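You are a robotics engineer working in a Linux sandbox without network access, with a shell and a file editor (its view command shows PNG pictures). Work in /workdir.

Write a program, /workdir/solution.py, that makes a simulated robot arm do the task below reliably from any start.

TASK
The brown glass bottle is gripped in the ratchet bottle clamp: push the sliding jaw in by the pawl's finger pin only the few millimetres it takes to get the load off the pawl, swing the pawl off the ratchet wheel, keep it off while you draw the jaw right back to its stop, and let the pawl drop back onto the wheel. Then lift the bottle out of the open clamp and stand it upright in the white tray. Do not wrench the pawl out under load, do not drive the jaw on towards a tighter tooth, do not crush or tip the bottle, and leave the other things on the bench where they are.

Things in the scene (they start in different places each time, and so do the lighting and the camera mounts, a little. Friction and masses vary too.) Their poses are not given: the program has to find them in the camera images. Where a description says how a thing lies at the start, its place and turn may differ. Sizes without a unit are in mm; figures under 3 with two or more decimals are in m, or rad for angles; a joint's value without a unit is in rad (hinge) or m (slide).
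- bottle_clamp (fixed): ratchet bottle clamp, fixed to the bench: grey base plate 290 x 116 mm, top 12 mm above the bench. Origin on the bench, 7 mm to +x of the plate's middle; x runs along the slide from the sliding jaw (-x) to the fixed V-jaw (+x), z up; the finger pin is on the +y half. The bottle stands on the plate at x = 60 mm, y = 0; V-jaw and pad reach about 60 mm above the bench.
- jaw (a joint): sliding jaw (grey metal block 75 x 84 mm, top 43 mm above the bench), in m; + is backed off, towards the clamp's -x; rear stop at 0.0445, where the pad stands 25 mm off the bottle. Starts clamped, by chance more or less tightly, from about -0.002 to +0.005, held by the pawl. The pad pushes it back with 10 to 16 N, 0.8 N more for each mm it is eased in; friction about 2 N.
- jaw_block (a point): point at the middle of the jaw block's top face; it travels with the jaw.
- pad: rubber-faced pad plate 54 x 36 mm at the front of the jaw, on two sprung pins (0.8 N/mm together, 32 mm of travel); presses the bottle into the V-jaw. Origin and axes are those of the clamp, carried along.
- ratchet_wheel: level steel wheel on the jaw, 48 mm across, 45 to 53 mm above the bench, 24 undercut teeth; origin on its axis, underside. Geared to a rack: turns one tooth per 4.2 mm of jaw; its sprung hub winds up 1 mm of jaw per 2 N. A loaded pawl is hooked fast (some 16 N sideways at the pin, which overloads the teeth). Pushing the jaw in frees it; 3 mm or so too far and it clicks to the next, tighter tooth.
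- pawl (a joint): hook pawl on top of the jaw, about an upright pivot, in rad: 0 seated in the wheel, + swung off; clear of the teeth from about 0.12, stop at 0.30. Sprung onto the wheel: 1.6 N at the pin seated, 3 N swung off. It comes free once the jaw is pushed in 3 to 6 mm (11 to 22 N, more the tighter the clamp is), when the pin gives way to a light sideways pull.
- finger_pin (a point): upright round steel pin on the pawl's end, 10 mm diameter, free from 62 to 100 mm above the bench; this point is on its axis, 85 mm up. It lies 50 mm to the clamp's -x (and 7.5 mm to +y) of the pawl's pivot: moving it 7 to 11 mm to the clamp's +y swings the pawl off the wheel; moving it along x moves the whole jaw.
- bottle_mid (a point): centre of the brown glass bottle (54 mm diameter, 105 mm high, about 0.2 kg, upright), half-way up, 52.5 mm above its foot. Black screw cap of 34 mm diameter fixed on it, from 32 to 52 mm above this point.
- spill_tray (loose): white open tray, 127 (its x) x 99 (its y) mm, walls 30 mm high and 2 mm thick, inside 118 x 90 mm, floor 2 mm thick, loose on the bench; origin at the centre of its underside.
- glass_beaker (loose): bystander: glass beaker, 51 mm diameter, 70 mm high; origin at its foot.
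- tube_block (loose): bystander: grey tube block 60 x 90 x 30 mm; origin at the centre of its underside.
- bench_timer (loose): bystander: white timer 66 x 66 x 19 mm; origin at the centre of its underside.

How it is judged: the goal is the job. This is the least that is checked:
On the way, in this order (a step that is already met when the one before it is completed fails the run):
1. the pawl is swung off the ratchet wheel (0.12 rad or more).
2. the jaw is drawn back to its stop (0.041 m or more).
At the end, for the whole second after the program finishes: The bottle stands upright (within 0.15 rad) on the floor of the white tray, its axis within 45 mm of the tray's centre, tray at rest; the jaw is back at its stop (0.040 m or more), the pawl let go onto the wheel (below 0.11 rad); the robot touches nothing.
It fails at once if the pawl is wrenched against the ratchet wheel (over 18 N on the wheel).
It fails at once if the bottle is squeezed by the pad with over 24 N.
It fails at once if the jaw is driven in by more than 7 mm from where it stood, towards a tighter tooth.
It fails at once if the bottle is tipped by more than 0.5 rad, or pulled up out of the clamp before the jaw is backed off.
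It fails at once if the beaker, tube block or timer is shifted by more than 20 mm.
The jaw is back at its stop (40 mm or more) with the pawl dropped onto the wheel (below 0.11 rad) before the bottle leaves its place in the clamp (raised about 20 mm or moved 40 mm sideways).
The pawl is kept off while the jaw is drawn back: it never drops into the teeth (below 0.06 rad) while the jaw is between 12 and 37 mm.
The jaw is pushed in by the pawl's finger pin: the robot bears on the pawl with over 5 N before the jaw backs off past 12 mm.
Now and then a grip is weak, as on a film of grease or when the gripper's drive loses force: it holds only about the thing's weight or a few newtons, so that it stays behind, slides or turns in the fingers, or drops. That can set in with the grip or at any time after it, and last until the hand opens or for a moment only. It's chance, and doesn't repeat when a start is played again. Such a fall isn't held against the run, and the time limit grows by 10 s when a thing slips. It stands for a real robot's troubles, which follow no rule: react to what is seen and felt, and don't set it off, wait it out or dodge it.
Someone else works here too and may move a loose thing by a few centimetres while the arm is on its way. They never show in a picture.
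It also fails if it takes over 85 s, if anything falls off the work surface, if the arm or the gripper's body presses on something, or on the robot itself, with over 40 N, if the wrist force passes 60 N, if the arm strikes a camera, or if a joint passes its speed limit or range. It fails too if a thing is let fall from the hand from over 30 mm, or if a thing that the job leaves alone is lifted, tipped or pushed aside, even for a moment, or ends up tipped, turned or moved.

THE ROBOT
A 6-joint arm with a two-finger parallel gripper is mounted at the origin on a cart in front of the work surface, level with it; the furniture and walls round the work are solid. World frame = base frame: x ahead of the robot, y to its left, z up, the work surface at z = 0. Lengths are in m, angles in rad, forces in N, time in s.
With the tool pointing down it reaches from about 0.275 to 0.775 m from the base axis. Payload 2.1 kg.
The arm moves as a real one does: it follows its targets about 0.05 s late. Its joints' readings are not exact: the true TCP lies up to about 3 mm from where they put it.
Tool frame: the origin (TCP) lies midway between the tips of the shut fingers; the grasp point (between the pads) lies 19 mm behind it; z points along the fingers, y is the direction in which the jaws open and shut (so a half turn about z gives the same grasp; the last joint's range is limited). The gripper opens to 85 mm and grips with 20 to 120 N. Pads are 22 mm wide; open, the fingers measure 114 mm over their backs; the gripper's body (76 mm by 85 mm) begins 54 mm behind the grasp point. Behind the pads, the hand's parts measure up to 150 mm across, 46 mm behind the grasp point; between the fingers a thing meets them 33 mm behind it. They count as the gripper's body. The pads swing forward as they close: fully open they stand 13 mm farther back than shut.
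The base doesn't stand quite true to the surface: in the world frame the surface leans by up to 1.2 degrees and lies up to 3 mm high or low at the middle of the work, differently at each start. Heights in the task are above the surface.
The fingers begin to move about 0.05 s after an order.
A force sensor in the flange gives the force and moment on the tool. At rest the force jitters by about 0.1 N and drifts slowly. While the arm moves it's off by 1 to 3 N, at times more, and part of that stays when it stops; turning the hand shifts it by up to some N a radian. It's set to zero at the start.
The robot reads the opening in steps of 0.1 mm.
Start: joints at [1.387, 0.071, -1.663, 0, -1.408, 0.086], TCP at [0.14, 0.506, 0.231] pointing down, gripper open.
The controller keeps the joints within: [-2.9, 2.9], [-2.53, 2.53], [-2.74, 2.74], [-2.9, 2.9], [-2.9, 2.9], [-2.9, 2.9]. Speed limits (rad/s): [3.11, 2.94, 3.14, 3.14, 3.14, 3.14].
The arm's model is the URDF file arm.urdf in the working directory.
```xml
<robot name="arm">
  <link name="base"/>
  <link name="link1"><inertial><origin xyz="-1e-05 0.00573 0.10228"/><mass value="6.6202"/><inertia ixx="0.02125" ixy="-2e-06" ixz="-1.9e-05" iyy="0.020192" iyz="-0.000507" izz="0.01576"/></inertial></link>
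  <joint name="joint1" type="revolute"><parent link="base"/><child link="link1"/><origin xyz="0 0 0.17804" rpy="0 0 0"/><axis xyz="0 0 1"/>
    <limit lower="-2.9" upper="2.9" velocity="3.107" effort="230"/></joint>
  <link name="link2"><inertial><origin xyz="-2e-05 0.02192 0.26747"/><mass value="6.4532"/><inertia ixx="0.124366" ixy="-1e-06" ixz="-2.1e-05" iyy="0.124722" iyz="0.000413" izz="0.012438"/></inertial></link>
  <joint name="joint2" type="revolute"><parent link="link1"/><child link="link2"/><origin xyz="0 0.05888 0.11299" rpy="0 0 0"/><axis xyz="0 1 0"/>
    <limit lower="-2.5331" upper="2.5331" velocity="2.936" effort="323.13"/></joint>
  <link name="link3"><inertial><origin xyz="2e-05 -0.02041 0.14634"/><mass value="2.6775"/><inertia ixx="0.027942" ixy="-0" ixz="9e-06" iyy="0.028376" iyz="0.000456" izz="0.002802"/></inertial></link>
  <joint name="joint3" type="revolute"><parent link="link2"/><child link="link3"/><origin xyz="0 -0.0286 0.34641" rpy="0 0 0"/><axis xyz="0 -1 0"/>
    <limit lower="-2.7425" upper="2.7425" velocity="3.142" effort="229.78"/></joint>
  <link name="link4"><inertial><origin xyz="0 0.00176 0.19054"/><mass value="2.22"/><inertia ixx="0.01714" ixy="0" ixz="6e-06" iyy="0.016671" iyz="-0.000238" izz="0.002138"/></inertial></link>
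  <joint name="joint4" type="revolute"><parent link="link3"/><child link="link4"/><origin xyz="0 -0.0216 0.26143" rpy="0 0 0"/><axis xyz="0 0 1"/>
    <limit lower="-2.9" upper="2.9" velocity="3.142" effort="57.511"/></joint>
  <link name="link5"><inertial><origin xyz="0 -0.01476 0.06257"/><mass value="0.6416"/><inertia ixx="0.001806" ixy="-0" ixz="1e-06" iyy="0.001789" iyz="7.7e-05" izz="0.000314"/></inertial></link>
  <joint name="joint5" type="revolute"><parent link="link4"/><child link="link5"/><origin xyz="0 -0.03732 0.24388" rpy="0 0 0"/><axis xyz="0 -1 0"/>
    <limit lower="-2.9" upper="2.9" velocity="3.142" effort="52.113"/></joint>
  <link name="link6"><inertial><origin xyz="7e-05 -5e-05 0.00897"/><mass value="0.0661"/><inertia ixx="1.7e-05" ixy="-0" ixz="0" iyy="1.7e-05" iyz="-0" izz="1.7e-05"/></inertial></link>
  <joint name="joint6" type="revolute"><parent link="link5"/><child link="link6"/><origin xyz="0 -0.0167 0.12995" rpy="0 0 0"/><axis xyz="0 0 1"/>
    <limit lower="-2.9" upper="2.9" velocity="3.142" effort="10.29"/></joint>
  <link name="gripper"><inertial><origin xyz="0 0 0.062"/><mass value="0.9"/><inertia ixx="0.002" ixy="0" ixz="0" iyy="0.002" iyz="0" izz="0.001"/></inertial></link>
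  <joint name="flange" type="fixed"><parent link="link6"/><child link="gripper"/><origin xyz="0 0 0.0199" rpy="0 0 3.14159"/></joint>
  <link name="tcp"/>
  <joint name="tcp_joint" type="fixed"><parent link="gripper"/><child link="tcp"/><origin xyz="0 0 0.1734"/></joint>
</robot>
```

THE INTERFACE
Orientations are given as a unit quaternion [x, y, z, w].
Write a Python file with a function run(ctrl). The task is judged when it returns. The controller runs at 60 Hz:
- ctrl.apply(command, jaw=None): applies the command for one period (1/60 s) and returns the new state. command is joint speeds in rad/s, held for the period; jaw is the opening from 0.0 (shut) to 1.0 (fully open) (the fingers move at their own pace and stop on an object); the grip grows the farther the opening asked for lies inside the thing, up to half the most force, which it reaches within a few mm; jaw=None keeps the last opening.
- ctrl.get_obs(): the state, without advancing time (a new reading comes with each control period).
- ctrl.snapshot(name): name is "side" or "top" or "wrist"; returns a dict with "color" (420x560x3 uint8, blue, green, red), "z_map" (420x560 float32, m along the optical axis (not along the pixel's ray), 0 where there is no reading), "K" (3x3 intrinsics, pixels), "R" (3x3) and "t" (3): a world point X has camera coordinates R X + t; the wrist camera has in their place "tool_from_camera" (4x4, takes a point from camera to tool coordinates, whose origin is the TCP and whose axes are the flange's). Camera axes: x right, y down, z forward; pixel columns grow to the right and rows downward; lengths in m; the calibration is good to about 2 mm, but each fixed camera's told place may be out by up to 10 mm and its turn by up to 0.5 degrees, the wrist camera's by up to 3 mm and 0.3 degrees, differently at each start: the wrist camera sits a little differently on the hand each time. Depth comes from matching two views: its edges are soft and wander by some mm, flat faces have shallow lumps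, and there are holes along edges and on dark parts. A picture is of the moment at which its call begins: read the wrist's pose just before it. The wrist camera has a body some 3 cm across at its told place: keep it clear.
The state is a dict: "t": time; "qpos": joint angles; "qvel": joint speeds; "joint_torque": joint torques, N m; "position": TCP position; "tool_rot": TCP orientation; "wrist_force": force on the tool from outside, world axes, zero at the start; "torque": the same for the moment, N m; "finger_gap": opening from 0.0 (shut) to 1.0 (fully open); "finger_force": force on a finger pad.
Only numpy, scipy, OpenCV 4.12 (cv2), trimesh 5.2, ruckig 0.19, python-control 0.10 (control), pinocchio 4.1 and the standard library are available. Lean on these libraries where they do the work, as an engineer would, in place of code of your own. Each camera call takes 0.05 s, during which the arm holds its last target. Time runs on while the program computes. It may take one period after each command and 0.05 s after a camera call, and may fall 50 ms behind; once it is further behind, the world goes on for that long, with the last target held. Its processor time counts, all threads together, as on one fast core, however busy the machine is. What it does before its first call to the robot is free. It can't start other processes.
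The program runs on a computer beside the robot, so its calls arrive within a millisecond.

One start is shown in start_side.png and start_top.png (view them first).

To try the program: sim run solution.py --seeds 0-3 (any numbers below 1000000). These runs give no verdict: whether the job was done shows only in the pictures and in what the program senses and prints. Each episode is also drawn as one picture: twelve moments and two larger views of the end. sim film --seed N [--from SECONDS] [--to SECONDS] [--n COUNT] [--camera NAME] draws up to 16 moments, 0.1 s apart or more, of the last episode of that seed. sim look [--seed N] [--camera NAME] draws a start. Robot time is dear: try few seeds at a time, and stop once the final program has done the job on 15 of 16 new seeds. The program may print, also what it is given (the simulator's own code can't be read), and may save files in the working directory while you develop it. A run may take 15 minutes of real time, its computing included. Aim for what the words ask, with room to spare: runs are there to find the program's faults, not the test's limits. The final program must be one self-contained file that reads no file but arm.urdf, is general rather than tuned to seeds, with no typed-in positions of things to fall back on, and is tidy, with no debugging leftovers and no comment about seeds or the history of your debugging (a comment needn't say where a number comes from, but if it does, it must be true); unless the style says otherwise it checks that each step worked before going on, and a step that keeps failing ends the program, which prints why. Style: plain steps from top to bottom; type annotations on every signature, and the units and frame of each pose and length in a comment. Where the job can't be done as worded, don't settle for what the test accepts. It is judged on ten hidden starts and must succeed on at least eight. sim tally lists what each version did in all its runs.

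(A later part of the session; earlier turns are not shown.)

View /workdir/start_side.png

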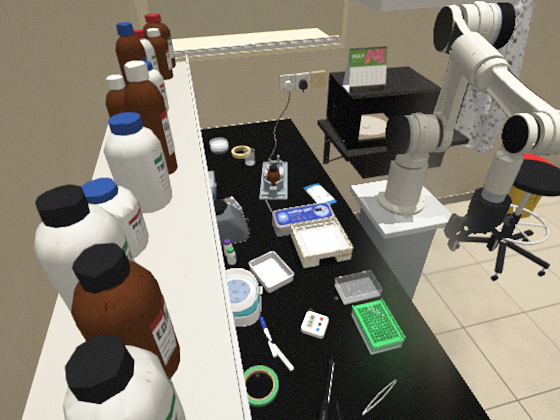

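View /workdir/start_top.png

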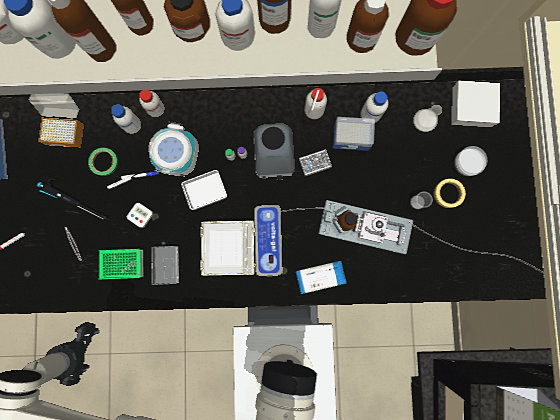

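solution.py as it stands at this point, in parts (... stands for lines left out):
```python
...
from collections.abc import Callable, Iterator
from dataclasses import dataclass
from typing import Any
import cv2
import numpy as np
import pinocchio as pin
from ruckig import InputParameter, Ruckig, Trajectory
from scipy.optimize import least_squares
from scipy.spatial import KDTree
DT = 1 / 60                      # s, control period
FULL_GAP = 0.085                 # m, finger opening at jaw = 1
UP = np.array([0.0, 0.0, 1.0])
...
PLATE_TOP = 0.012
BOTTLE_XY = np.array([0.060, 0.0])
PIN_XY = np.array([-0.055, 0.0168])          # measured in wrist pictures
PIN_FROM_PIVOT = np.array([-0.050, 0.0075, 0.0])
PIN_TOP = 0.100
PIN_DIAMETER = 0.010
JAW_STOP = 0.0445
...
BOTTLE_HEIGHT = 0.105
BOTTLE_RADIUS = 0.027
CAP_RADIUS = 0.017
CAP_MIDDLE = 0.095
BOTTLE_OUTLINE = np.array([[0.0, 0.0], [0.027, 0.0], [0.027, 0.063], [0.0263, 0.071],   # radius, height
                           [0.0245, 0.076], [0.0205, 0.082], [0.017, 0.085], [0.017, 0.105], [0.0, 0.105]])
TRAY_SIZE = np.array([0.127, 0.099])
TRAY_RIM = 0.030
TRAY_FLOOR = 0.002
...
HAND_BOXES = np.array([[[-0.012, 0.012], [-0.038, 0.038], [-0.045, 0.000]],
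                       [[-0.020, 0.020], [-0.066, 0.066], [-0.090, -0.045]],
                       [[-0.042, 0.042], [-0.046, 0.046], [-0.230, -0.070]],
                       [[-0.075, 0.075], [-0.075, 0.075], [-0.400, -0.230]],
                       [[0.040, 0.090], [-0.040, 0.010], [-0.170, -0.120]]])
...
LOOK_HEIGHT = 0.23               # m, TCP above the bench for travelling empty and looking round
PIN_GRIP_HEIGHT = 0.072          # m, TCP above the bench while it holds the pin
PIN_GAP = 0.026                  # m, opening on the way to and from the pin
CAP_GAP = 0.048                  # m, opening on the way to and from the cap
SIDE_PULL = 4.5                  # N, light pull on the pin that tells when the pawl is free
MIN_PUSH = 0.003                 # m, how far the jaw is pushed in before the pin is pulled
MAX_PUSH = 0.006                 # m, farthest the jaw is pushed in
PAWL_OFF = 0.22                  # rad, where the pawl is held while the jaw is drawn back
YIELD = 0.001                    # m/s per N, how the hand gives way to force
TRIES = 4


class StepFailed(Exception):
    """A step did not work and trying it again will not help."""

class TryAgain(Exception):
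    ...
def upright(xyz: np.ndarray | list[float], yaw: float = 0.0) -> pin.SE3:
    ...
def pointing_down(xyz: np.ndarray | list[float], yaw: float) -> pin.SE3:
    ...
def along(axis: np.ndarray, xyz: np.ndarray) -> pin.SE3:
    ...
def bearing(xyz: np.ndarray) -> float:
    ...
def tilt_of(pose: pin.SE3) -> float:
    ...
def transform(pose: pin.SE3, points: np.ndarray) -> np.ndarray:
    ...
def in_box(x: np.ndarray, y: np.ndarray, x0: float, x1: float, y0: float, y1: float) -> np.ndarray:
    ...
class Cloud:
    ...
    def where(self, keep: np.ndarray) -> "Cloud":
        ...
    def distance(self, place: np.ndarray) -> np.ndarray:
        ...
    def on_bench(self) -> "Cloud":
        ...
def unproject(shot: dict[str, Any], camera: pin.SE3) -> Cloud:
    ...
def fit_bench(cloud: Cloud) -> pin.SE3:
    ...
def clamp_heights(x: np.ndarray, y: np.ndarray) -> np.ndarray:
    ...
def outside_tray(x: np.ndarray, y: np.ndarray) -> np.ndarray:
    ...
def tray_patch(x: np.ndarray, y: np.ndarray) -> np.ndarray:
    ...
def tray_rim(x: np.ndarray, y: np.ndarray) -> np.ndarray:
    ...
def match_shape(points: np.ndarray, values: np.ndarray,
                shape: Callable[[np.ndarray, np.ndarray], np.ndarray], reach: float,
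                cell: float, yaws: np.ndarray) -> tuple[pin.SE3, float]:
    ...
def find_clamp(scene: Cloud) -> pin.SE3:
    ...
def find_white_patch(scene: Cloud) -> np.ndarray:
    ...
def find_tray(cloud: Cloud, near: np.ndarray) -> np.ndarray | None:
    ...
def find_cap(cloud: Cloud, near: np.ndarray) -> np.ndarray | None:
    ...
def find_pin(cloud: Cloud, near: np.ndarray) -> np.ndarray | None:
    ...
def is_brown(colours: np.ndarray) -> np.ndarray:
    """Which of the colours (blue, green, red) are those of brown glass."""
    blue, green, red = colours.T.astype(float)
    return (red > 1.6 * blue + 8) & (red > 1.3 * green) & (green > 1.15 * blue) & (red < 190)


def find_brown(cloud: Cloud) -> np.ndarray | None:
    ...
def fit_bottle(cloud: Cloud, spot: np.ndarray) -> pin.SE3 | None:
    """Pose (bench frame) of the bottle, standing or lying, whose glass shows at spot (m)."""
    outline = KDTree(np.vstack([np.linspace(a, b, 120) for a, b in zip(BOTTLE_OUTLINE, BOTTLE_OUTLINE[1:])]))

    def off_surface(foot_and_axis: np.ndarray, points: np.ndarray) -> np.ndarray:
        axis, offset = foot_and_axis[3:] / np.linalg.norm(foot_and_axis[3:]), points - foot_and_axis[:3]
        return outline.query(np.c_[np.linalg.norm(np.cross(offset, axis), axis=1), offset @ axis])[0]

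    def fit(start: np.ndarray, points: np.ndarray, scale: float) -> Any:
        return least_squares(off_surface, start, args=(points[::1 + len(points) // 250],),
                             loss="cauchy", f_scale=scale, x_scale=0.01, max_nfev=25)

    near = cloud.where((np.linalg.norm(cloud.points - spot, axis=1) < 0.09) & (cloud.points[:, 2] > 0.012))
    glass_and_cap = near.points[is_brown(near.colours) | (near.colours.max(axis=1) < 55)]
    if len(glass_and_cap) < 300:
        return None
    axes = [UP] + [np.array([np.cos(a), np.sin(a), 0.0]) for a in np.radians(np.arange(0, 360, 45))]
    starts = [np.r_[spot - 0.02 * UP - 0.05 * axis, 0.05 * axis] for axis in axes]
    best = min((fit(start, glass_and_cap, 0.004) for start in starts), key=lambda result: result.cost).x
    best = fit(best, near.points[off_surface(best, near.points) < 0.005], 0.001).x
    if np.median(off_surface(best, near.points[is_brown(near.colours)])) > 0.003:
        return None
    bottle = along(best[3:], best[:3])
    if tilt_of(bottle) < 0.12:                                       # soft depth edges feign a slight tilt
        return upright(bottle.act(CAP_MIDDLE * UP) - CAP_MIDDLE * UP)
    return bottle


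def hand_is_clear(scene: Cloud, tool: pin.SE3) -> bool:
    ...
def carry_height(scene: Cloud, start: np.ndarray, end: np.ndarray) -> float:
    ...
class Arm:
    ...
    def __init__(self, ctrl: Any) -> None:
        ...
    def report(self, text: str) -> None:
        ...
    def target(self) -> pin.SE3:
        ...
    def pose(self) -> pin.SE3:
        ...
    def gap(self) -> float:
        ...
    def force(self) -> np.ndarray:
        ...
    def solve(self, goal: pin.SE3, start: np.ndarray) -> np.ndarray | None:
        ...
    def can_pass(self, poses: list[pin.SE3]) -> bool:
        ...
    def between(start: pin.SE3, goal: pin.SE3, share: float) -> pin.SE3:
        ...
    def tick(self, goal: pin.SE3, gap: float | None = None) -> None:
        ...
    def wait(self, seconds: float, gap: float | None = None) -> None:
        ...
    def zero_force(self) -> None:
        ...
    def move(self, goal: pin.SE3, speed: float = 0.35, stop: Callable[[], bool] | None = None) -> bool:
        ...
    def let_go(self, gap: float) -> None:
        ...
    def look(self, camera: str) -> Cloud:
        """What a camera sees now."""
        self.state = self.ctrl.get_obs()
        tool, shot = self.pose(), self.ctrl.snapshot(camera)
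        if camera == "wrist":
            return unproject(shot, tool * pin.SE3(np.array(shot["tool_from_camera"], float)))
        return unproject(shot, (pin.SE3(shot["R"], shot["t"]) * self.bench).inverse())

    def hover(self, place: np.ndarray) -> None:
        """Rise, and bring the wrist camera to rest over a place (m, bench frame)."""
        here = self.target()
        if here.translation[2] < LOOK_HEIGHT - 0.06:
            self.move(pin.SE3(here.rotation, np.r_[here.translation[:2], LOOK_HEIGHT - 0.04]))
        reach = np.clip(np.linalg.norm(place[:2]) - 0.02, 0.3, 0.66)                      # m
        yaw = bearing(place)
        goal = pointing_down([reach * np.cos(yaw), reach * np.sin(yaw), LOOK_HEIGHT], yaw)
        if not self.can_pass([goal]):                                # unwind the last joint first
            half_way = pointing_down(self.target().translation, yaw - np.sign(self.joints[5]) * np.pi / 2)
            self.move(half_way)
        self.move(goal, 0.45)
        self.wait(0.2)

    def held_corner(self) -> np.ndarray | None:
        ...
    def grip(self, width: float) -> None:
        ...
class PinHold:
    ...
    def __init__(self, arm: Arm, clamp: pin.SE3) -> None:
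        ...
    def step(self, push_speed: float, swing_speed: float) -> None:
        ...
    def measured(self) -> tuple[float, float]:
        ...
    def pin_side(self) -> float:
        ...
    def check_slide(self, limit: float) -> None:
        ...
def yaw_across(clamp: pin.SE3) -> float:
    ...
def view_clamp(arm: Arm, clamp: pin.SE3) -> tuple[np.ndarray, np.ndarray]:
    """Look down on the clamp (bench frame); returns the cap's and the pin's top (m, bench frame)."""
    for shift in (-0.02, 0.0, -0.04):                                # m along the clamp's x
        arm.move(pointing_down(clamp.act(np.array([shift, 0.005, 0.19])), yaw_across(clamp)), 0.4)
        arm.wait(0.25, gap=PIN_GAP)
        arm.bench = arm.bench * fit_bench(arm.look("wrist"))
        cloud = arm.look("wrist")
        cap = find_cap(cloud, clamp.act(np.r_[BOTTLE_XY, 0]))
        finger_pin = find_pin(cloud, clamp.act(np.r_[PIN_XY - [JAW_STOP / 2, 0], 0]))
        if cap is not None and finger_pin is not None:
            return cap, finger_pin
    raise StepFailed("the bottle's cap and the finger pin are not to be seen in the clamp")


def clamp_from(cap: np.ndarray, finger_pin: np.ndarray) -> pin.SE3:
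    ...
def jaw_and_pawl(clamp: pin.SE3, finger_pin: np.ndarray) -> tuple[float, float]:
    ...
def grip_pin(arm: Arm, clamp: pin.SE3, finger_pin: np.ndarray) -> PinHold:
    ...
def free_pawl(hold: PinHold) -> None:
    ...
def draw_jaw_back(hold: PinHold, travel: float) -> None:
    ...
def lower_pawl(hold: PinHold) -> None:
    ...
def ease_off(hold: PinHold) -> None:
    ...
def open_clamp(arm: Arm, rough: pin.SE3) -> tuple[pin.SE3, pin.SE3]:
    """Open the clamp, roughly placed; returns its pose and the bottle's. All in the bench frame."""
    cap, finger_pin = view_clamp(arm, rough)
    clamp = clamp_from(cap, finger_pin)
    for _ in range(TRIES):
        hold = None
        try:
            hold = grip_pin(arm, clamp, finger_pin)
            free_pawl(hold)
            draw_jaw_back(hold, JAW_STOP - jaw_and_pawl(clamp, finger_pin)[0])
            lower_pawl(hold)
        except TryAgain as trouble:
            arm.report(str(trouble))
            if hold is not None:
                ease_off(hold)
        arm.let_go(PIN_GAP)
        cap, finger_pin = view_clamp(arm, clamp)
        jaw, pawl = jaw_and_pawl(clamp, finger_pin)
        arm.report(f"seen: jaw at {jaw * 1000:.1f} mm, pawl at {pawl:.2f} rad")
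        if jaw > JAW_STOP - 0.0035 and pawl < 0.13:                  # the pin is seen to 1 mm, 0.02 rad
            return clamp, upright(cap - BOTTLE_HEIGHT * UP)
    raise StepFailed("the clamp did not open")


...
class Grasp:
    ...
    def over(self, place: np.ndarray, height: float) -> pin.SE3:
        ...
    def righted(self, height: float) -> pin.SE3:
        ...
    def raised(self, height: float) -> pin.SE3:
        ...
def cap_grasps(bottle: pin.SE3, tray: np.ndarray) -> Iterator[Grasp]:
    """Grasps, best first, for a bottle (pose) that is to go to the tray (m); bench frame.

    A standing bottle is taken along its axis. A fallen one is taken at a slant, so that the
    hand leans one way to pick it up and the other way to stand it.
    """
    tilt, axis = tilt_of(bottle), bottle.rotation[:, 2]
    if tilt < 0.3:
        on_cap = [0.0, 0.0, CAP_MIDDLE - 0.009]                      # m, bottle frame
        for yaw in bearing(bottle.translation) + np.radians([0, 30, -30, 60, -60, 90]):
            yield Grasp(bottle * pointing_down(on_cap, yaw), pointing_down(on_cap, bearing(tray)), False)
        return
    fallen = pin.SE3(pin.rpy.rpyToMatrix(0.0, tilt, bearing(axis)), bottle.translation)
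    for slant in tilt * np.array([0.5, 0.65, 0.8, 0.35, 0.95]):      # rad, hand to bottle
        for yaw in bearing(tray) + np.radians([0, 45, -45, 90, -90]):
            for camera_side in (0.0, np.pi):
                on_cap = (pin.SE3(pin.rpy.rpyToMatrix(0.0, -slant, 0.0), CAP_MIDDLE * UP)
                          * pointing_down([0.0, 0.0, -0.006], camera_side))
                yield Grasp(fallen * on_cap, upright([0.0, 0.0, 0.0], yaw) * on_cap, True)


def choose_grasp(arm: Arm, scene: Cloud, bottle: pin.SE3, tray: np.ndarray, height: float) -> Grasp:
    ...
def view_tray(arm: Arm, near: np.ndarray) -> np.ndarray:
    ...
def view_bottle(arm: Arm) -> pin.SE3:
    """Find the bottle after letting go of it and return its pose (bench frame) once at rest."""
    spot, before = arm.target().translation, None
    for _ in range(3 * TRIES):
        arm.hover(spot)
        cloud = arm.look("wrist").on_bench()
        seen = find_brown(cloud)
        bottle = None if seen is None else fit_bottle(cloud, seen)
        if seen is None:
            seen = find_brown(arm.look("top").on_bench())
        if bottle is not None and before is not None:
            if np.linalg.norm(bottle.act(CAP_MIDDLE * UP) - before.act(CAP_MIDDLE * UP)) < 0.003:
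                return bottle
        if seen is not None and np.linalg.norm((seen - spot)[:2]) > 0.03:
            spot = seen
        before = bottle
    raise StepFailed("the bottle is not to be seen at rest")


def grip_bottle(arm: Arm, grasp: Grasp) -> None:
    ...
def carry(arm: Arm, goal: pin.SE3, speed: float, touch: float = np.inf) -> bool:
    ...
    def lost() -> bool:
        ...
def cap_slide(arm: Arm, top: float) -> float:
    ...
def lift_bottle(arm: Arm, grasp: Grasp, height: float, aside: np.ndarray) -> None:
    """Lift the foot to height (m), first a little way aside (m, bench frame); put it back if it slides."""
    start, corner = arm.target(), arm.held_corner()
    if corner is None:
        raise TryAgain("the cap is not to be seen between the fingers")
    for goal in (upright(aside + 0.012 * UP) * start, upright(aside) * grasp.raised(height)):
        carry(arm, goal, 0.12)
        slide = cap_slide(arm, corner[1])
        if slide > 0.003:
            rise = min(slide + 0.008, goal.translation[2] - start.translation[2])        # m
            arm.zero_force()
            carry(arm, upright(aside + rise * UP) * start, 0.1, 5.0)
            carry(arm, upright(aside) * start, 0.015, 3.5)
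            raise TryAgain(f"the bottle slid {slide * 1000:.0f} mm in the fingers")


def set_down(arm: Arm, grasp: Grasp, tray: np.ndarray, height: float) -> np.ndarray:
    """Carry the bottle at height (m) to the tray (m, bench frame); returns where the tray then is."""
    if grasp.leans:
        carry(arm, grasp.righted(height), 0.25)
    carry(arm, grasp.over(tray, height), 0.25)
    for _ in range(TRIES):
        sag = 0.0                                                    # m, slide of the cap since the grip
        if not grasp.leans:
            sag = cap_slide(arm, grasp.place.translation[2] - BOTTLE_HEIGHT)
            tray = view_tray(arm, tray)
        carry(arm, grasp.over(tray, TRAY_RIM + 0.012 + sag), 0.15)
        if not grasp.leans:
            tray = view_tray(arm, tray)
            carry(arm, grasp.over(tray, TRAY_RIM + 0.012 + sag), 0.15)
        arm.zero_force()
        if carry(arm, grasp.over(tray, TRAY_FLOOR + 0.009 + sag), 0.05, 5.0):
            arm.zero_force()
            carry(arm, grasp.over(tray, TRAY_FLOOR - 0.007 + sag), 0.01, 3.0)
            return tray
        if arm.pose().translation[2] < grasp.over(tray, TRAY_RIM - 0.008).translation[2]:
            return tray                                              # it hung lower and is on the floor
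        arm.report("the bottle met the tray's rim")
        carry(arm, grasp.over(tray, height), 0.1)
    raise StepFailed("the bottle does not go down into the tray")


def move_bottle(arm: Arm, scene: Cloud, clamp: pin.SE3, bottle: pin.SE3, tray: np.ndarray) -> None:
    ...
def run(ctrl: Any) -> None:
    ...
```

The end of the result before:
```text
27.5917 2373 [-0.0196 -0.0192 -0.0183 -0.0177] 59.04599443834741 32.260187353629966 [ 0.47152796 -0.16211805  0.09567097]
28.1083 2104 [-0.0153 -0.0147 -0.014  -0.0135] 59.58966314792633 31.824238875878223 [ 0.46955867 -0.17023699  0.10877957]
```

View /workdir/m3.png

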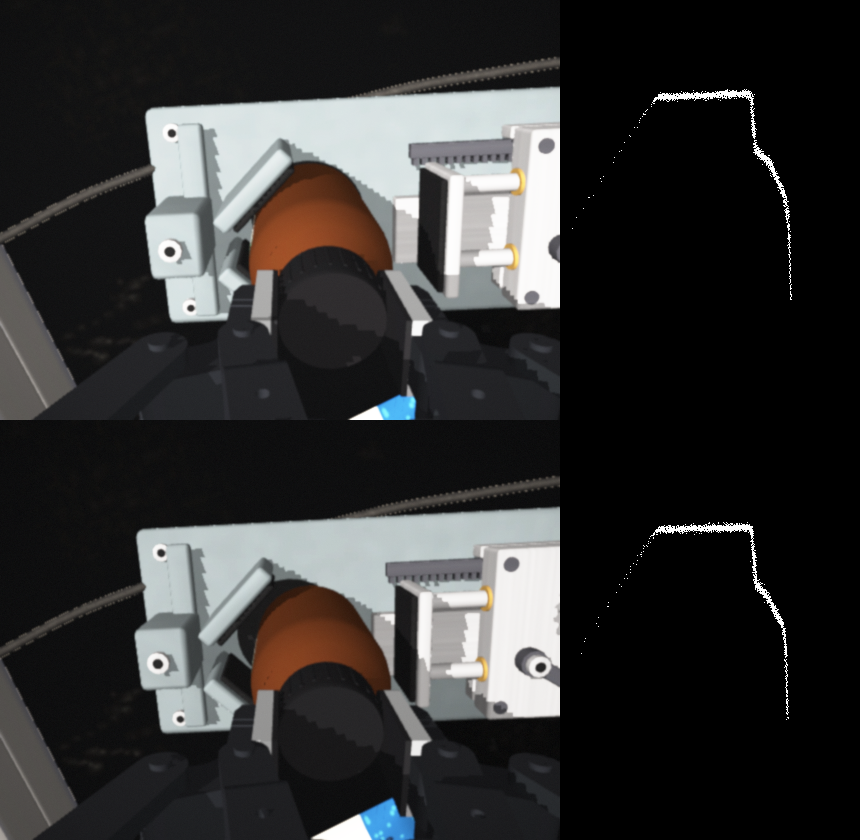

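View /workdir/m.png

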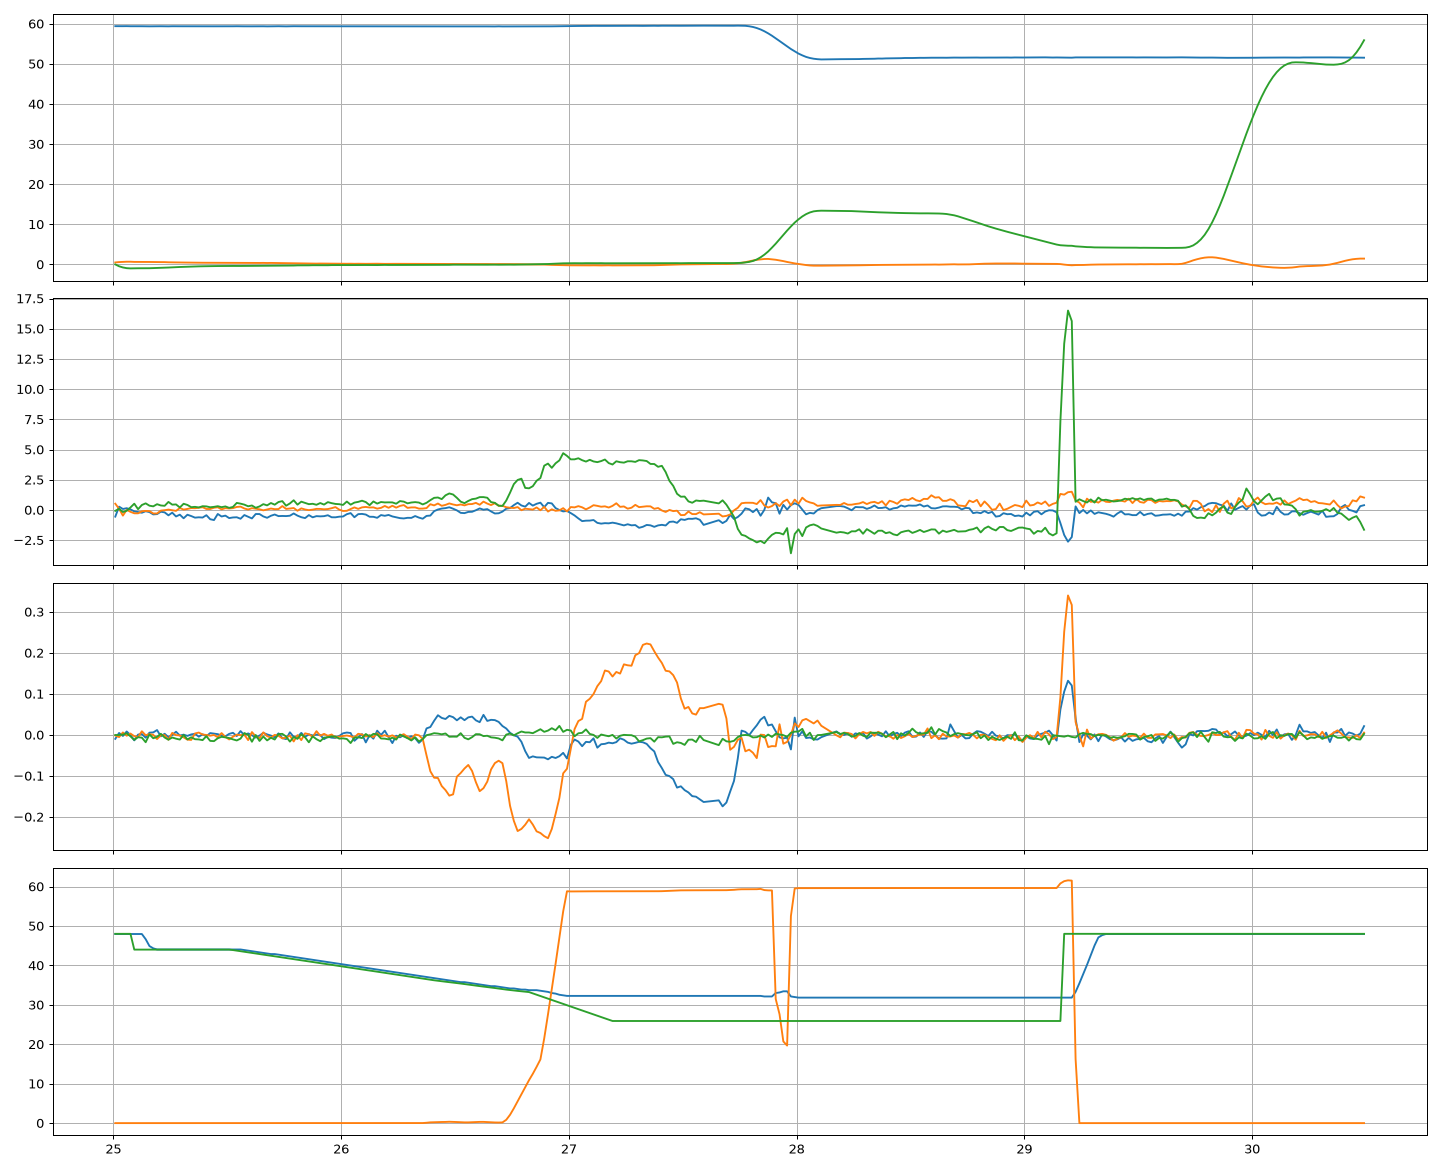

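```bash
cd /workdir; python - <<'E'
s=open('solution.py').read()
def rep(a,b,n=1):
    global s
    assert s.count(a)==n,a
    s=s.replace(a,b)
rep("carry(arm, upright(aside) * start, 0.015, 3.5)","carry(arm, upright(aside) * start, TOUCH_SPEED, 3.0)")
rep("TRAY_FLOOR - 0.007 + sag), 0.01, 3.0)","TRAY_FLOOR - 0.007 + sag), TOUCH_SPEED, 3.0)")
rep("TRAY_FLOOR + 0.009 + sag","TRAY_FLOOR + 0.007 + sag")
rep("YIELD = 0.001 ","TOUCH_SPEED = 0.008              # m/s, at which the bottle is set down\nYIELD = 0.001 ")
rep("and pawl < 0.13:                  # the pin is seen to 1 mm, 0.02 rad","and pawl < 0.13:                  # allowing for how well the pin is seen")
open('solution.py','w').write(s)
E
cat solution.py dev/log.py > dev/i5.py; cat >> dev/i5.py <<'E'
_cs=PinHold.check_slide
def _once(s,l):
    PinHold.check_slide=_cs;raise TryAgain('INJECTED')
PinHold.check_slide=_once
E
sim run dev/i5.py --seeds 12; sed -n '798,900p' solution.py
```

```text
seed 12: ran (56.38 s, 1.0 s of it while the program computed)
  peaks (forces smoothed over 0.04 s; joint_speed as a share of its limit): {'wrist_N': 13.73, 'joint_speed': 0.3}
  printed:
     15.2 s  INJECTED
     21.6 s  seen: jaw at 7.3 mm, pawl at -0.00 rad
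     30.9 s  pawl off after a push of 3.0 mm
     34.8 s  jaw at its stop after 37.9 mm (37.2 mm expected)
     38.2 s  seen: jaw at 44.3 mm, pawl at 0.09 rad
     54.9 s  seen: bottle upright, foot 4 mm from the tray's middle and 2 mm up
     54.9 s  done
    /workdir/dev/logs/25935576.pkl
seed 12 drawn, picture: /workdir/pics/film_39_12.png
1 run
def set_down(arm: Arm, grasp: Grasp, tray: np.ndarray, height: float) -> np.ndarray:
    """Carry the bottle at height (m) to the tray (m, bench frame); returns where the tray then is."""
    if grasp.leans:
        carry(arm, grasp.righted(height), 0.25)
    carry(arm, grasp.over(tray, height), 0.25)
    for _ in range(TRIES):
        sag = 0.0                                                    # m, slide of the cap since the grip
        if not grasp.leans:
            sag = cap_slide(arm, grasp.place.translation[2] - BOTTLE_HEIGHT)
            tray = view_tray(arm, tray)
        carry(arm, grasp.over(tray, TRAY_RIM + 0.012 + sag), 0.15)
        if not grasp.leans:
            tray = view_tray(arm, tray)
            carry(arm, grasp.over(tray, TRAY_RIM + 0.012 + sag), 0.15)
        arm.zero_force()
        if carry(arm, grasp.over(tray, TRAY_FLOOR + 0.007 + sag), 0.05, 5.0):
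            arm.zero_force()
            carry(arm, grasp.over(tray, TRAY_FLOOR - 0.007 + sag), TOUCH_SPEED, 3.0)
            return tray
        if arm.pose().translation[2] < grasp.over(tray, TRAY_RIM - 0.008).translation[2]:
            return tray                                              # it hung lower and is on the floor
        arm.report("the bottle met the tray's rim")
        carry(arm, grasp.over(tray, height), 0.1)
    raise StepFailed("the bottle does not go down into the tray")


def move_bottle(arm: Arm, scene: Cloud, clamp: pin.SE3, bottle: pin.SE3, tray: np.ndarray) -> None:
    """Stand the bottle in the tray (m), taking it up again if it slips. All in the bench frame."""
    for _ in range(TRIES):
        in_clamp = np.linalg.norm(clamp.actInv(bottle.translation)[:2] - BOTTLE_XY) < 0.004
        aside = -0.008 * in_clamp * clamp.rotation[:, 0]             # m, out of the V-jaw
        height = carry_height(scene, bottle.act(CAP_MIDDLE * UP), tray)
        grasp = choose_grasp(arm, scene, bottle, tray, height)
        try:
            grip_bottle(arm, grasp)
            lift_bottle(arm, grasp, height, aside)
            tray = set_down(arm, grasp, tray, height)
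        except TryAgain as trouble:
            arm.report(str(trouble))
        arm.let_go(CAP_GAP)
        bottle = view_bottle(arm)
        foot, tilt = bottle.translation, tilt_of(bottle)
        if tilt >= 0.3 or np.linalg.norm((foot - tray)[:2]) < 0.08:  # a leaning hand cannot see the tray
            arm.hover(tray)
            tray = view_tray(arm, tray)
        off_centre = np.linalg.norm((foot - tray)[:2])
        stands = tilt < 0.12
        arm.report(f"seen: bottle {'upright' if stands else f'tilted {tilt:.2f} rad'}, foot "
                   f"{off_centre * 1000:.0f} mm from the tray's middle and {(foot - tray)[2] * 1000:.0f} mm up")
        if stands and off_centre < 0.04 and (foot - tray)[2] < TRAY_FLOOR + 0.006:
            return
    raise StepFailed("the bottle could not be stood in the tray")


# ---------------------------------------------------------------- the job

def run(ctrl: Any) -> None:
    """Do the job, or print why it had to stop."""
    cv2.setNumThreads(1)
    arm = Arm(ctrl)
    try:
        # 1. Find the bench, the clamp and the tray from above, then the tray close up.
        arm.bench = fit_bench(arm.look("top"))
        scene = arm.look("top").on_bench()
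        clamp, tray = find_clamp(scene), find_white_patch(scene)
        arm.hover(tray)
        tray = view_tray(arm, tray)

        # 2. Unload the pawl, swing it off, draw the jaw back and let the pawl onto the wheel.
        clamp, bottle = open_clamp(arm, clamp)

        # 3. Lift the bottle out, over everything else on the bench, and stand it in the tray.
        others = scene.where(scene.distance(bottle.translation) > BOTTLE_RADIUS + 0.02)
        move_bottle(arm, others, clamp, bottle, tray)
        arm.report("done")
    except StepFailed as failure:
        arm.report(f"stopped: {failure}")
```

```bash
cd /workdir; python - <<'E'
s=open('solution.py').read()
def rep(a,b,n=1):
    global s
    assert s.count(a)==n,a
    s=s.replace(a,b)
rep('''        if carry(arm, grasp.over(tray, TRAY_FLOOR + 0.007 + sag), 0.05, 5.0):
            arm.zero_force()
            carry(arm, grasp.over(tray, TRAY_FLOOR - 0.007 + sag), TOUCH_SPEED, 3.0)
            return tray
        if arm.pose().translation[2] < grasp.over(tray, TRAY_RIM - 0.008).translation[2]:
            return tray                                              # it hung lower and is on the floor
        arm.report("the bottle met the tray's rim")
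        carry(arm, grasp.over(tray, height), 0.1)
''','''        if not carry(arm, grasp.over(tray, TRAY_FLOOR + 0.007 + sag), 0.05, 5.0):
            if arm.pose().translation[2] > grasp.over(tray, TRAY_RIM - 0.008).translation[2]:
                arm.report("the bottle met the tray's rim")
                carry(arm, grasp.over(tray, height), 0.1)
                continue
            carry(arm, upright(0.006 * UP) * arm.target(), 0.05)     # it hangs lower than was seen
        arm.zero_force()
        carry(arm, grasp.over(tray, TRAY_FLOOR - 0.007 + sag), TOUCH_SPEED, 3.0)
        return tray
''')
rep('"""Carry the bottle at height (m) to the tray (m, bench frame); returns where the tray then is."""','"""Carry the bottle at height (m) to the tray and lower it in; returns the tray (m, bench frame)."""')
rep('''        if tilt >= 0.3 or np.linalg.norm((foot - tray)[:2]) < 0.08:  # a leaning hand cannot see the tray
''','''        # See the tray afresh to judge the result, or before a leaning hand, which cannot see it, goes there.
        if np.linalg.norm((foot - tray)[:2]) < 0.08 or tilt >= FALLEN:
''')
rep("    if tilt < 0.3:","    if tilt < FALLEN:")
rep("tilt_of(bottle) < 0.12:    ","tilt_of(bottle) < STANDING:")
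rep("stands = tilt < 0.12","stands = tilt < STANDING")
rep("TRIES = 4","STANDING = 0.12                  # rad, seen tilt up to which the bottle counts as upright\nFALLEN = 0.3                     # rad, seen tilt from which it is taken at a slant\nTRIES = 4")
open('solution.py','w').write(s)
E
sim run solution.py --seeds 100-107
```

```text
seed 100: ran (40.26 s, 0.88 s of it while the program computed)
  peaks (forces smoothed over 0.04 s; joint_speed as a share of its limit): {'wrist_N': 10.88, 'joint_speed': 0.29}
  printed:
     14.4 s  pawl off after a push of 3.4 mm
     18.3 s  jaw at its stop after 40.3 mm (39.8 mm expected)
     21.8 s  seen: jaw at 44.2 mm, pawl at 0.11 rad
     38.9 s  seen: bottle upright, foot 4 mm from the tray's middle and 1 mm up
     38.9 s  done
seed 101: ran (40.73 s, 1.21 s of it while the program computed)
  peaks (forces smoothed over 0.04 s; joint_speed as a share of its limit): {'wrist_N': 12.38, 'joint_speed': 0.37}
  printed:
     14.5 s  pawl off after a push of 4.5 mm
     18.7 s  jaw at its stop after 40.2 mm (39.8 mm expected)
     22.4 s  seen: jaw at 44.4 mm, pawl at 0.08 rad
     39.3 s  seen: bottle upright, foot 1 mm from the tray's middle and 2 mm up
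     39.3 s  done
seed 102: ran (41.98 s, 0.98 s of it while the program computed)
  peaks (forces smoothed over 0.04 s; joint_speed as a share of its limit): {'wrist_N': 12.99, 'joint_speed': 0.35}; upsets: ['spill_tray was moved 26 mm at 1.6 s']
  printed:
     14.4 s  pawl off after a push of 4.1 mm
     18.8 s  jaw at its stop after 40.7 mm (38.8 mm expected)
     22.7 s  seen: jaw at 44.0 mm, pawl at 0.07 rad
     40.6 s  seen: bottle upright, foot 5 mm from the tray's middle and 2 mm up
     40.6 s  done
seed 103: ran (42.64 s, 0.42 s of it while the program computed)
  peaks (forces smoothed over 0.04 s; joint_speed as a share of its limit): {'wrist_N': 10.67, 'joint_speed': 0.43}; upsets: ['spill_tray was moved 18 mm at 1.8 s']
  printed:
     13.9 s  pawl off after a push of 3.6 mm
     17.8 s  jaw at its stop after 39.9 mm (39.5 mm expected)
     21.6 s  seen: jaw at 43.8 mm, pawl at 0.08 rad
     41.3 s  stopped: the bottle is not to be seen at rest
seed 104: ran (42.87 s, 0.45 s of it while the program computed)
  peaks (forces smoothed over 0.04 s; joint_speed as a share of its limit): {'wrist_N': 10.87, 'joint_speed': 0.36}
  printed:
     14.4 s  pawl off after a push of 3.5 mm
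     18.2 s  jaw at its stop after 40.0 mm (40.0 mm expected)
     21.8 s  seen: jaw at 44.5 mm, pawl at 0.08 rad
     41.5 s  stopped: the bottle is not to be seen at rest
seed 105: ran (40.18 s, 1.0 s of it while the program computed)
  peaks (forces smoothed over 0.04 s; joint_speed as a share of its limit): {'wrist_N': 14.4, 'joint_speed': 0.31}; upsets: ['spill_tray was moved 29 mm at 30.4 s']
  printed:
     14.5 s  pawl off after a push of 5.2 mm
     18.9 s  jaw at its stop after 43.2 mm (42.3 mm expected)
     22.4 s  seen: jaw at 45.1 mm, pawl at 0.10 rad
     38.8 s  seen: bottle upright, foot 6 mm from the tray's middle and 2 mm up
     38.8 s  done
seed 106: ran (51.06 s, 1.19 s of it while the program computed)
  peaks (forces smoothed over 0.04 s; joint_speed as a share of its limit): {'wrist_N': 13.86, 'joint_speed': 0.35}
  printed:
     15.5 s  pawl off after a push of 4.1 mm
     19.6 s  jaw at its stop after 43.6 mm (44.0 mm expected)
     23.0 s  seen: jaw at 43.3 mm, pawl at 0.09 rad
     29.6 s  the bottle slid 12 mm in the fingers
     32.6 s  seen: bottle upright, foot 525 mm from the tray's middle and 1 mm up
     49.7 s  seen: bottle upright, foot 5 mm from the tray's middle and 1 mm up
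     49.7 s  done
seed 107: ran (39.7 s, 0.97 s of it while the program computed)
  peaks (forces smoothed over 0.04 s; joint_speed as a share of its limit): {'wrist_N': 14.46, 'joint_speed': 0.3}
  printed:
     13.9 s  pawl off after a push of 4.2 mm
     18.2 s  jaw at its stop after 43.5 mm (42.2 mm expected)
     21.7 s  seen: jaw at 44.7 mm, pawl at 0.10 rad
     38.4 s  seen: bottle upright, foot 6 mm from the tray's middle and 2 mm up
     38.4 s  done
seed 100 drawn, picture: /workdir/pics/film_47_100.png
seed 101 drawn, picture: /workdir/pics/film_47_101.png
seed 102 drawn, picture: /workdir/pics/film_47_102.png
seed 103 drawn, picture: /workdir/pics/film_47_103.png
seed 104 drawn, picture: /workdir/pics/film_47_104.png
seed 105 drawn, picture: /workdir/pics/film_47_105.png
seed 106 drawn, picture: /workdir/pics/film_47_106.png
seed 107 drawn, picture: /workdir/pics/film_47_107.png
8 run
```

```bash
cd /workdir; python -c "
import cv2,numpy as np
im=[cv2.imread(f'pics/film_47_{n}.png')[675:] for n in (103,104)]
cv2.imwrite('m.png',np.vstack(im))"; cat solution.py dev/log.py > dev/t.py; sim run dev/t.py --seeds 103-104
```

View /workdir/m.png

```text
seed 103: stopped at 41.06 s: the program stopped with an error, or used up its computing time (41.06 s, 0.11 s of it while the program computed)
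  peaks (forces smoothed over 0.04 s; joint_speed as a share of its limit): {'wrist_N': 10.9, 'joint_speed': 0.43}; upsets: ['spill_tray was moved 18 mm at 1.6 s']
  printed:
    Traceback (most recent call last):
      File "/workdir/dev/t.py", line 901, in run
        f='/workdir/dev/logs/%d.pkl'%(_tm.time()*1000%1e8);print(f);_pk.dump((r.log,r.shots,NOTE),open(f,'wb'))
                                                                    ~~~~~~~~^^^^^^^^^^^^^^^^^^^^^^^^^^^^^^^^^^^
    OSError: [Errno 27] File too large
     13.7 s  pawl off after a push of 3.6 mm
     17.7 s  jaw at its stop after 40.1 mm (39.7 mm expected)
     21.3 s  seen: jaw at 44.2 mm, pawl at 0.08 rad
     41.0 s  stopped: the bottle is not to be seen at rest
    /workdir/dev/logs/26364827.pkl
seed 104: ran (40.37 s, 0.85 s of it while the program computed)
  peaks (forces smoothed over 0.04 s; joint_speed as a share of its limit): {'wrist_N': 10.87, 'joint_speed': 0.36}
  printed:
     14.4 s  pawl off after a push of 3.5 mm
     18.3 s  jaw at its stop after 40.4 mm (39.8 mm expected)
     21.8 s  seen: jaw at 44.4 mm, pawl at 0.10 rad
     38.9 s  seen: bottle upright, foot 4 mm from the tray's middle and 2 mm up
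     38.9 s  done
    /workdir/dev/logs/26342260.pkl
seed 103 drawn, picture: /workdir/pics/film_49_103.png
seed 104 drawn, picture: /workdir/pics/film_49_104.png
2 run
```

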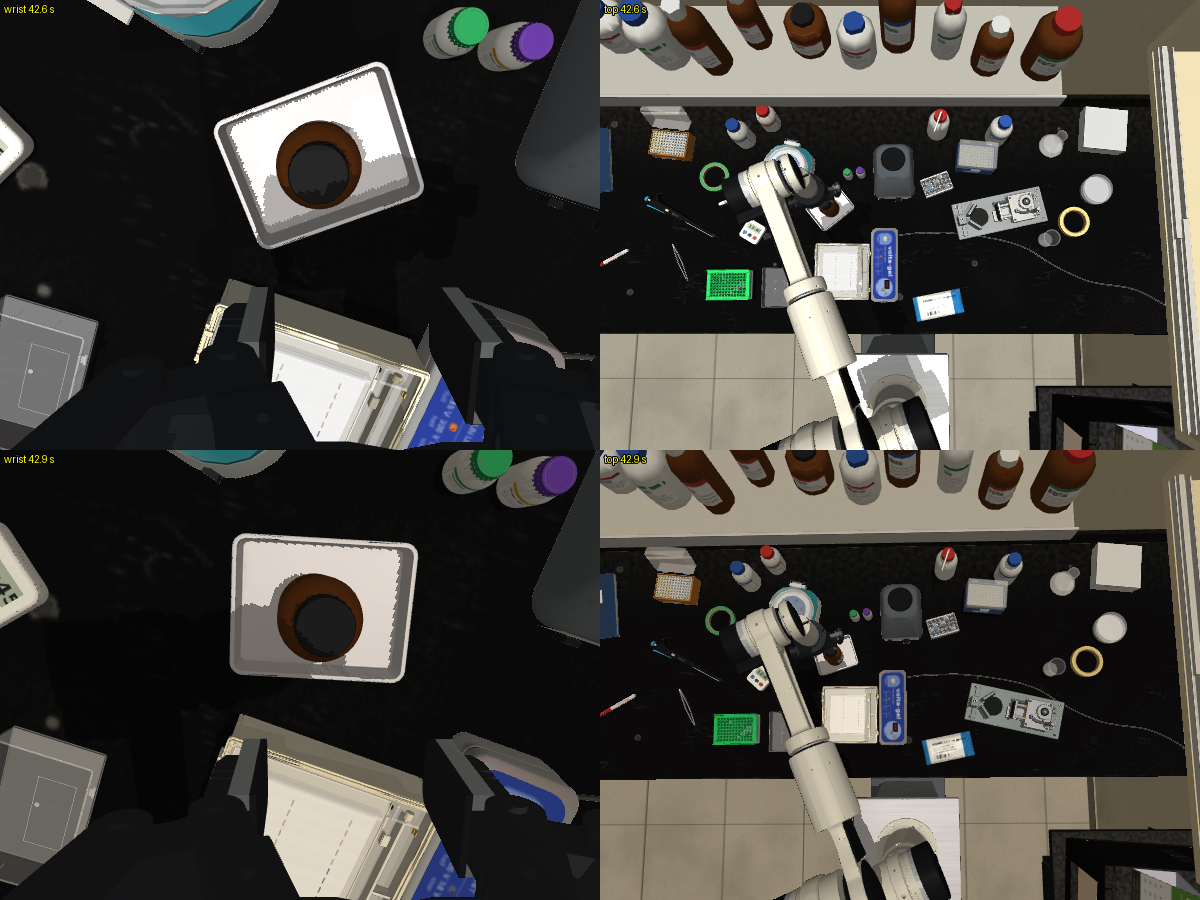

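```bash
cd /workdir; cat > dev/a11.py <<'E'
import sys;sys.path.insert(0,'/workdir')
from solution import *
import pickle,glob,re
from pickle import _Unpickler
def load(f):
    u=_Unpickler(open(f,'rb'))
    try: return u.load()[1]
    except Exception:
        return [v for v in u.memo.values() if isinstance(v,tuple) and len(v)==3 and isinstance(v[0],str) and v[0] in('wrist','top')]
ims=[]
for f in sorted(glob.glob('dev/logs/2[4-6]*.pkl')):
  sh=[s for s in load(f) if s[0]=='wrist']
  n,o,s=sh[-2]
  c=unproject(s,pin.SE3(pin.Quaternion(o['tool_rot']).matrix(),o['position'])*pin.SE3(s['tool_from_camera']));c=Cloud(transform(fit_bench(c).inverse(),c.points),c.colours).on_bench()
  k=(c.distance(o['position']*1.03)<.045)&(abs(c.points[:,2]-.077)<.008)
  if k.sum()>100: print(f[-12:],k.sum(),np.percentile(c.colours[k],[20,50,80],axis=0).astype(int).tolist(),is_brown(c.colours[k]).mean().round(2),is_brown(c.colours).sum())
E
python dev/a11.py
```

```text
24339620.pkl 1421 [[9, 19, 37], [10, 20, 38], [12, 21, 39]] 0.96 2434
24344546.pkl 1407 [[43, 48, 70], [45, 52, 76], [46, 54, 82]] 0.31 893
24355969.pkl 1319 [[9, 20, 41], [11, 22, 45], [13, 26, 50]] 0.95 2647
24356819.pkl 1389 [[12, 25, 49], [16, 33, 67], [18, 38, 77]] 0.96 2670
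24557198.pkl 1080 [[65, 63, 61], [95, 92, 88], [102, 100, 95]] 0.0 7436
24910178.pkl 1412 [[13, 28, 56], [15, 32, 63], [17, 36, 72]] 0.96 2312
25047321.pkl 1403 [[9, 21, 42], [11, 22, 44], [13, 24, 46]] 0.99 2307
25168108.pkl 1525 [[17, 34, 68], [21, 42, 87], [23, 48, 99]] 0.97 2677
25366344.pkl 1508 [[17, 34, 68], [21, 42, 86], [24, 48, 99]] 0.96 2664
25475647.pkl 1406 [[12, 25, 49], [16, 33, 68], [18, 38, 77]] 0.96 2634
25478824.pkl 1348 [[9, 20, 41], [11, 22, 45], [13, 25, 49]] 0.96 2688
25589702.pkl 1494 [[17, 34, 68], [21, 42, 87], [23, 48, 99]] 0.96 2673
25746658.pkl 1527 [[17, 34, 67], [21, 42, 86], [23, 48, 99]] 0.97 2610
25935576.pkl 1446 [[9, 20, 39], [12, 23, 45], [15, 32, 64]] 0.96 2475
26342260.pkl 1368 [[40, 48, 65], [49, 58, 77], [54, 63, 85]] 0.01 44
26364827.pkl 1457 [[54, 61, 76], [63, 69, 83], [65, 71, 87]] 0.0 13
```

```bash
cd /workdir; python - <<'E'
s=open('solution.py').read()
def rep(a,b,n=1):
    global s
    assert s.count(a)==n,a
    s=s.replace(a,b)
rep('''    """Which of the colours (blue, green, red) are those of brown glass."""
    blue, green, red = colours.T.astype(float)
    return (red > 1.6 * blue + 8) & (red > 1.3 * green) & (green > 1.15 * blue) & (red < 190)
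''','''    """Which of the colours (blue, green, red) are those of brown glass, even under white glare."""
    blue, green, red = colours.T.astype(float)
    warmth = red - blue
    return (warmth > np.maximum(13, 0.2 * red)) & (np.abs(red - green - 0.7 * warmth) < 0.17 * warmth) & (red < 150)
''')
rep('''    def hover(self''','''    def level(self, camera: str) -> None:
        """Set the bench frame onto the bench top as a camera sees it now."""
        self.bench = self.bench * fit_bench(self.look(camera))

    def hover(self''')
rep('arm.bench = arm.bench * fit_bench(arm.look("wrist"))','arm.level("wrist")')
rep('arm.bench = fit_bench(arm.look("top"))','arm.level("top")')
rep('''        arm.hover(tray)
        tray = view_tray(arm, tray)

        # 2.''','''        arm.hover(tray)
        arm.level("wrist")
        tray = view_tray(arm, tray)

        # 2.''')
rep('''    spot, before = arm.target().translation, None
    for _ in range(3 * TRIES):
        arm.hover(spot)
''','''    spot, before, misses = arm.target().translation, None, 0
    for _ in range(3 * TRIES):
        arm.hover(spot + upright([0.0, 0.0, 0.0], 2.0 * misses).act(np.array([0.05 * min(misses, 1), 0.0, 0.0])))
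''')
rep('''        if seen is None:
            seen = find_brown(arm.look("top").on_bench())
''','''        misses += bottle is None                                     # each miss moves the viewpoint
        if seen is None:
            seen = find_brown(arm.look("top").on_bench())
''')
rep('''        arm.hover(spot + upright([0.0, 0.0, 0.0], 2.0 * misses).act(np.array([0.05 * min(misses, 1), 0.0, 0.0])))
''','''        aside = 0.05 * min(misses, 1) * np.array([np.cos(2 * misses), np.sin(2 * misses), 0.0])   # m
        arm.hover(spot + aside)
''')
open('solution.py','w').write(s)
s=open('dev/a11.py').read()
s=s[:s.index("ims=[]")]+'''
for f in sorted(glob.glob('dev/logs/2[4-6]*.pkl')):
  S=load(f);out=[]
  sh=[s for s in S if s[0]=='wrist']
  for n,o,s in [S[0],sh[3],sh[-3],sh[-2]]:
    cam=pin.SE3(pin.Quaternion(o['tool_rot']).matrix(),o['position'])*pin.SE3(s['tool_from_camera']) if n=='wrist' else pin.SE3(s['R'],s['t']).inverse()
    c=unproject(s,cam);c=Cloud(transform(fit_bench(c).inverse(),c.points),c.colours).on_bench()
    if n=='wrist':c=c.where(c.points[:,2]<.15)
    sp=find_brown(c);b=is_brown(c.colours)
    if sp is None: out.append('NONE %d'%b.sum());continue
    near=c.distance(sp)<.07;r=''
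    if n=='wrist':
        B=fit_bottle(c,sp);r='NOFIT' if B is None else 't%.2f z%.0f'%(tilt_of(B),B.translation[2]*1e3)
    out.append('%d/%d %s'%((b&near).sum(),(b&~near).sum(),r))
  print(f[-12:],' | '.join(out))
'''
open('dev/a11.py','w').write(s)
E
python dev/a11.py
```

```text
24339620.pkl 133/54  | 4565/0 t0.00 z12 | 2654/0 t0.00 z1 | 2617/0 t0.00 z1
24344546.pkl 133/65  | 7295/0 NOFIT | 2174/0 t0.00 z2 | 2171/0 t0.00 z2
24355969.pkl 129/99  | 10545/0 NOFIT | 2521/15 t0.00 z2 | 2625/20 t0.00 z2
24356819.pkl 125/50  | 8201/0 NOFIT | 2674/3 t0.00 z2 | 2810/4 t0.00 z2
24548557.pkl 118/34  | 6398/0 NOFIT | 4798/6 t1.59 z27 | 4190/92 t1.58 z27
24557198.pkl 143/63  | 6294/0 NOFIT | 7425/1 t1.57 z27 | 7472/0 t1.58 z27
24670598.pkl 130/62  | 7820/0 t2.21 z107 | 7730/0 t1.57 z26 | 8514/19 t1.57 z26
24691912.pkl 154/102  | 8225/9 NOFIT | 5060/4 NOFIT | 5041/5 NOFIT
24867298.pkl 143/63  | 6223/0 t1.79 z80 | 8559/0 t1.58 z27 | 8566/0 t1.58 z27
24910178.pkl 118/34  | 5885/0 NOFIT | 2566/0 t0.00 z1 | 2435/1 t0.00 z1
25047321.pkl 151/58  | 7541/0 NOFIT | 2329/18 t0.00 z2 | 2302/16 t0.00 z2
25168108.pkl 140/50  | 7854/0 NOFIT | 2813/0 t0.00 z1 | 2850/0 t0.00 z1
25366344.pkl 140/50  | 7712/0 t2.20 z106 | 2828/0 t0.00 z2 | 2832/1 t0.00 z2
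25475647.pkl 125/50  | 8086/0 NOFIT | 2772/3 t0.00 z2 | 2773/3 t0.00 z2
25478824.pkl 129/99  | 10650/0 NOFIT | 2535/18 t0.00 z2 | 2665/17 t0.00 z3
25589702.pkl 140/50  | 7697/0 NOFIT | 2820/0 t0.00 z2 | 2845/0 t0.00 z1
25746658.pkl 140/50  | 7742/0 t2.19 z105 | 2771/0 t0.00 z1 | 2763/0 t0.00 z1
25935576.pkl 126/69  | 4253/0 t0.00 z12 | 2586/0 t0.00 z1 | 2575/0 t0.00 z2
26342260.pkl 162/50  | 4862/0 NOFIT | 2319/0 t0.00 z2 | 2333/0 t0.00 z2
26364827.pkl 144/64  | 3967/0 t0.57 z47 | 1823/0 t0.00 z2 | 1818/0 t0.00 z2
```

```bash
cd /workdir; python - <<'E'
s=open('solution.py').read()
def rep(a,b,n=1):
    global s
    assert s.count(a)==n,a
    s=s.replace(a,b)
rep('''    glass_and_cap = near.points[is_brown(near.colours) | (near.colours.max(axis=1) < 55)]
    if len(glass_and_cap) < 300:
        return None
''','''    glass, dark = near.points[is_brown(near.colours)], near.points[near.colours.max(axis=1) < 70]
    if len(glass) < 300:
        return None
    dark = dark[::1 + len(dark) // 1500]
    beside = KDTree(glass[::5]).query(dark)[0]                       # m, the cap is dark and next to glass
    glass_and_cap = np.vstack([glass[::1 + len(glass) // 1500], dark[(beside > 0.004) & (beside < 0.024)][::2]])
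''')
rep("off_surface(best, near.points[is_brown(near.colours)])","off_surface(best, glass)")
open('solution.py','w').write(s)
E
sed -i 's/sh\[3\]/sh[2]/' dev/a11.py; python dev/a11.py
```

```text
24339620.pkl 133/54  | 4752/1 t0.00 z12 | 2654/0 t0.00 z1 | 2617/0 t0.00 z1
24344546.pkl 133/65  | 4802/0 t0.00 z12 | 2174/0 t0.00 z2 | 2171/0 t0.00 z1
24355969.pkl 129/99  | 4845/0 t0.00 z13 | 2521/15 t0.00 z2 | 2625/20 t0.00 z2
24356819.pkl 125/50  | 4716/0 t0.00 z12 | 2674/3 t0.00 z2 | 2810/4 t0.00 z2
24548557.pkl 118/34  | 4581/0 t0.00 z12 | 4798/6 t1.59 z27 | 4190/92 t1.58 z27
24557198.pkl 143/63  | 4118/0 t0.00 z12 | 7425/1 t1.58 z27 | 7472/0 t1.57 z27
24670598.pkl 130/62  | 4682/0 t0.00 z12 | 7730/0 t1.58 z27 | 8514/19 t1.57 z26
24691912.pkl 154/102  | 4797/0 t0.00 z12 | 5060/4 t1.57 z27 | 5041/5 t1.56 z26
24867298.pkl 143/63  | 4111/0 t0.00 z12 | 8559/0 t1.59 z27 | 8566/0 t1.58 z27
24910178.pkl 118/34  | 4612/0 t0.00 z12 | 2566/0 t0.00 z1 | 2435/1 t0.00 z2
25047321.pkl 151/58  | 4477/0 t0.00 z12 | 2329/18 t0.00 z2 | 2302/16 t0.00 z2
25168108.pkl 140/50  | 4699/0 t0.00 z12 | 2813/0 t0.00 z1 | 2850/0 t0.00 z1
25366344.pkl 140/50  | 4704/0 t0.00 z12 | 2828/0 t0.00 z2 | 2832/1 t0.00 z2
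25475647.pkl 125/50  | 4687/1 t0.00 z12 | 2772/3 t0.00 z2 | 2773/3 t0.00 z2
25478824.pkl 129/99  | 4795/0 t0.00 z13 | 2535/18 t0.00 z2 | 2665/17 t0.00 z3
25589702.pkl 140/50  | 4695/0 t0.00 z12 | 2820/0 t0.00 z2 | 2845/0 t0.00 z2
25746658.pkl 140/50  | 4722/0 t0.00 z12 | 2771/0 t0.00 z2 | 2763/0 t0.00 z1
25935576.pkl 126/69  | 4903/0 t0.00 z12 | 2586/0 t0.00 z1 | 2575/0 t0.00 z1
26342260.pkl 162/50  | 4897/0 t0.00 z12 | 2319/0 t0.00 z2 | 2333/0 t0.00 z2
26364827.pkl 144/64  | 3627/0 t0.00 z12 | 1823/0 t0.00 z2 | 1818/0 t0.00 z2
```

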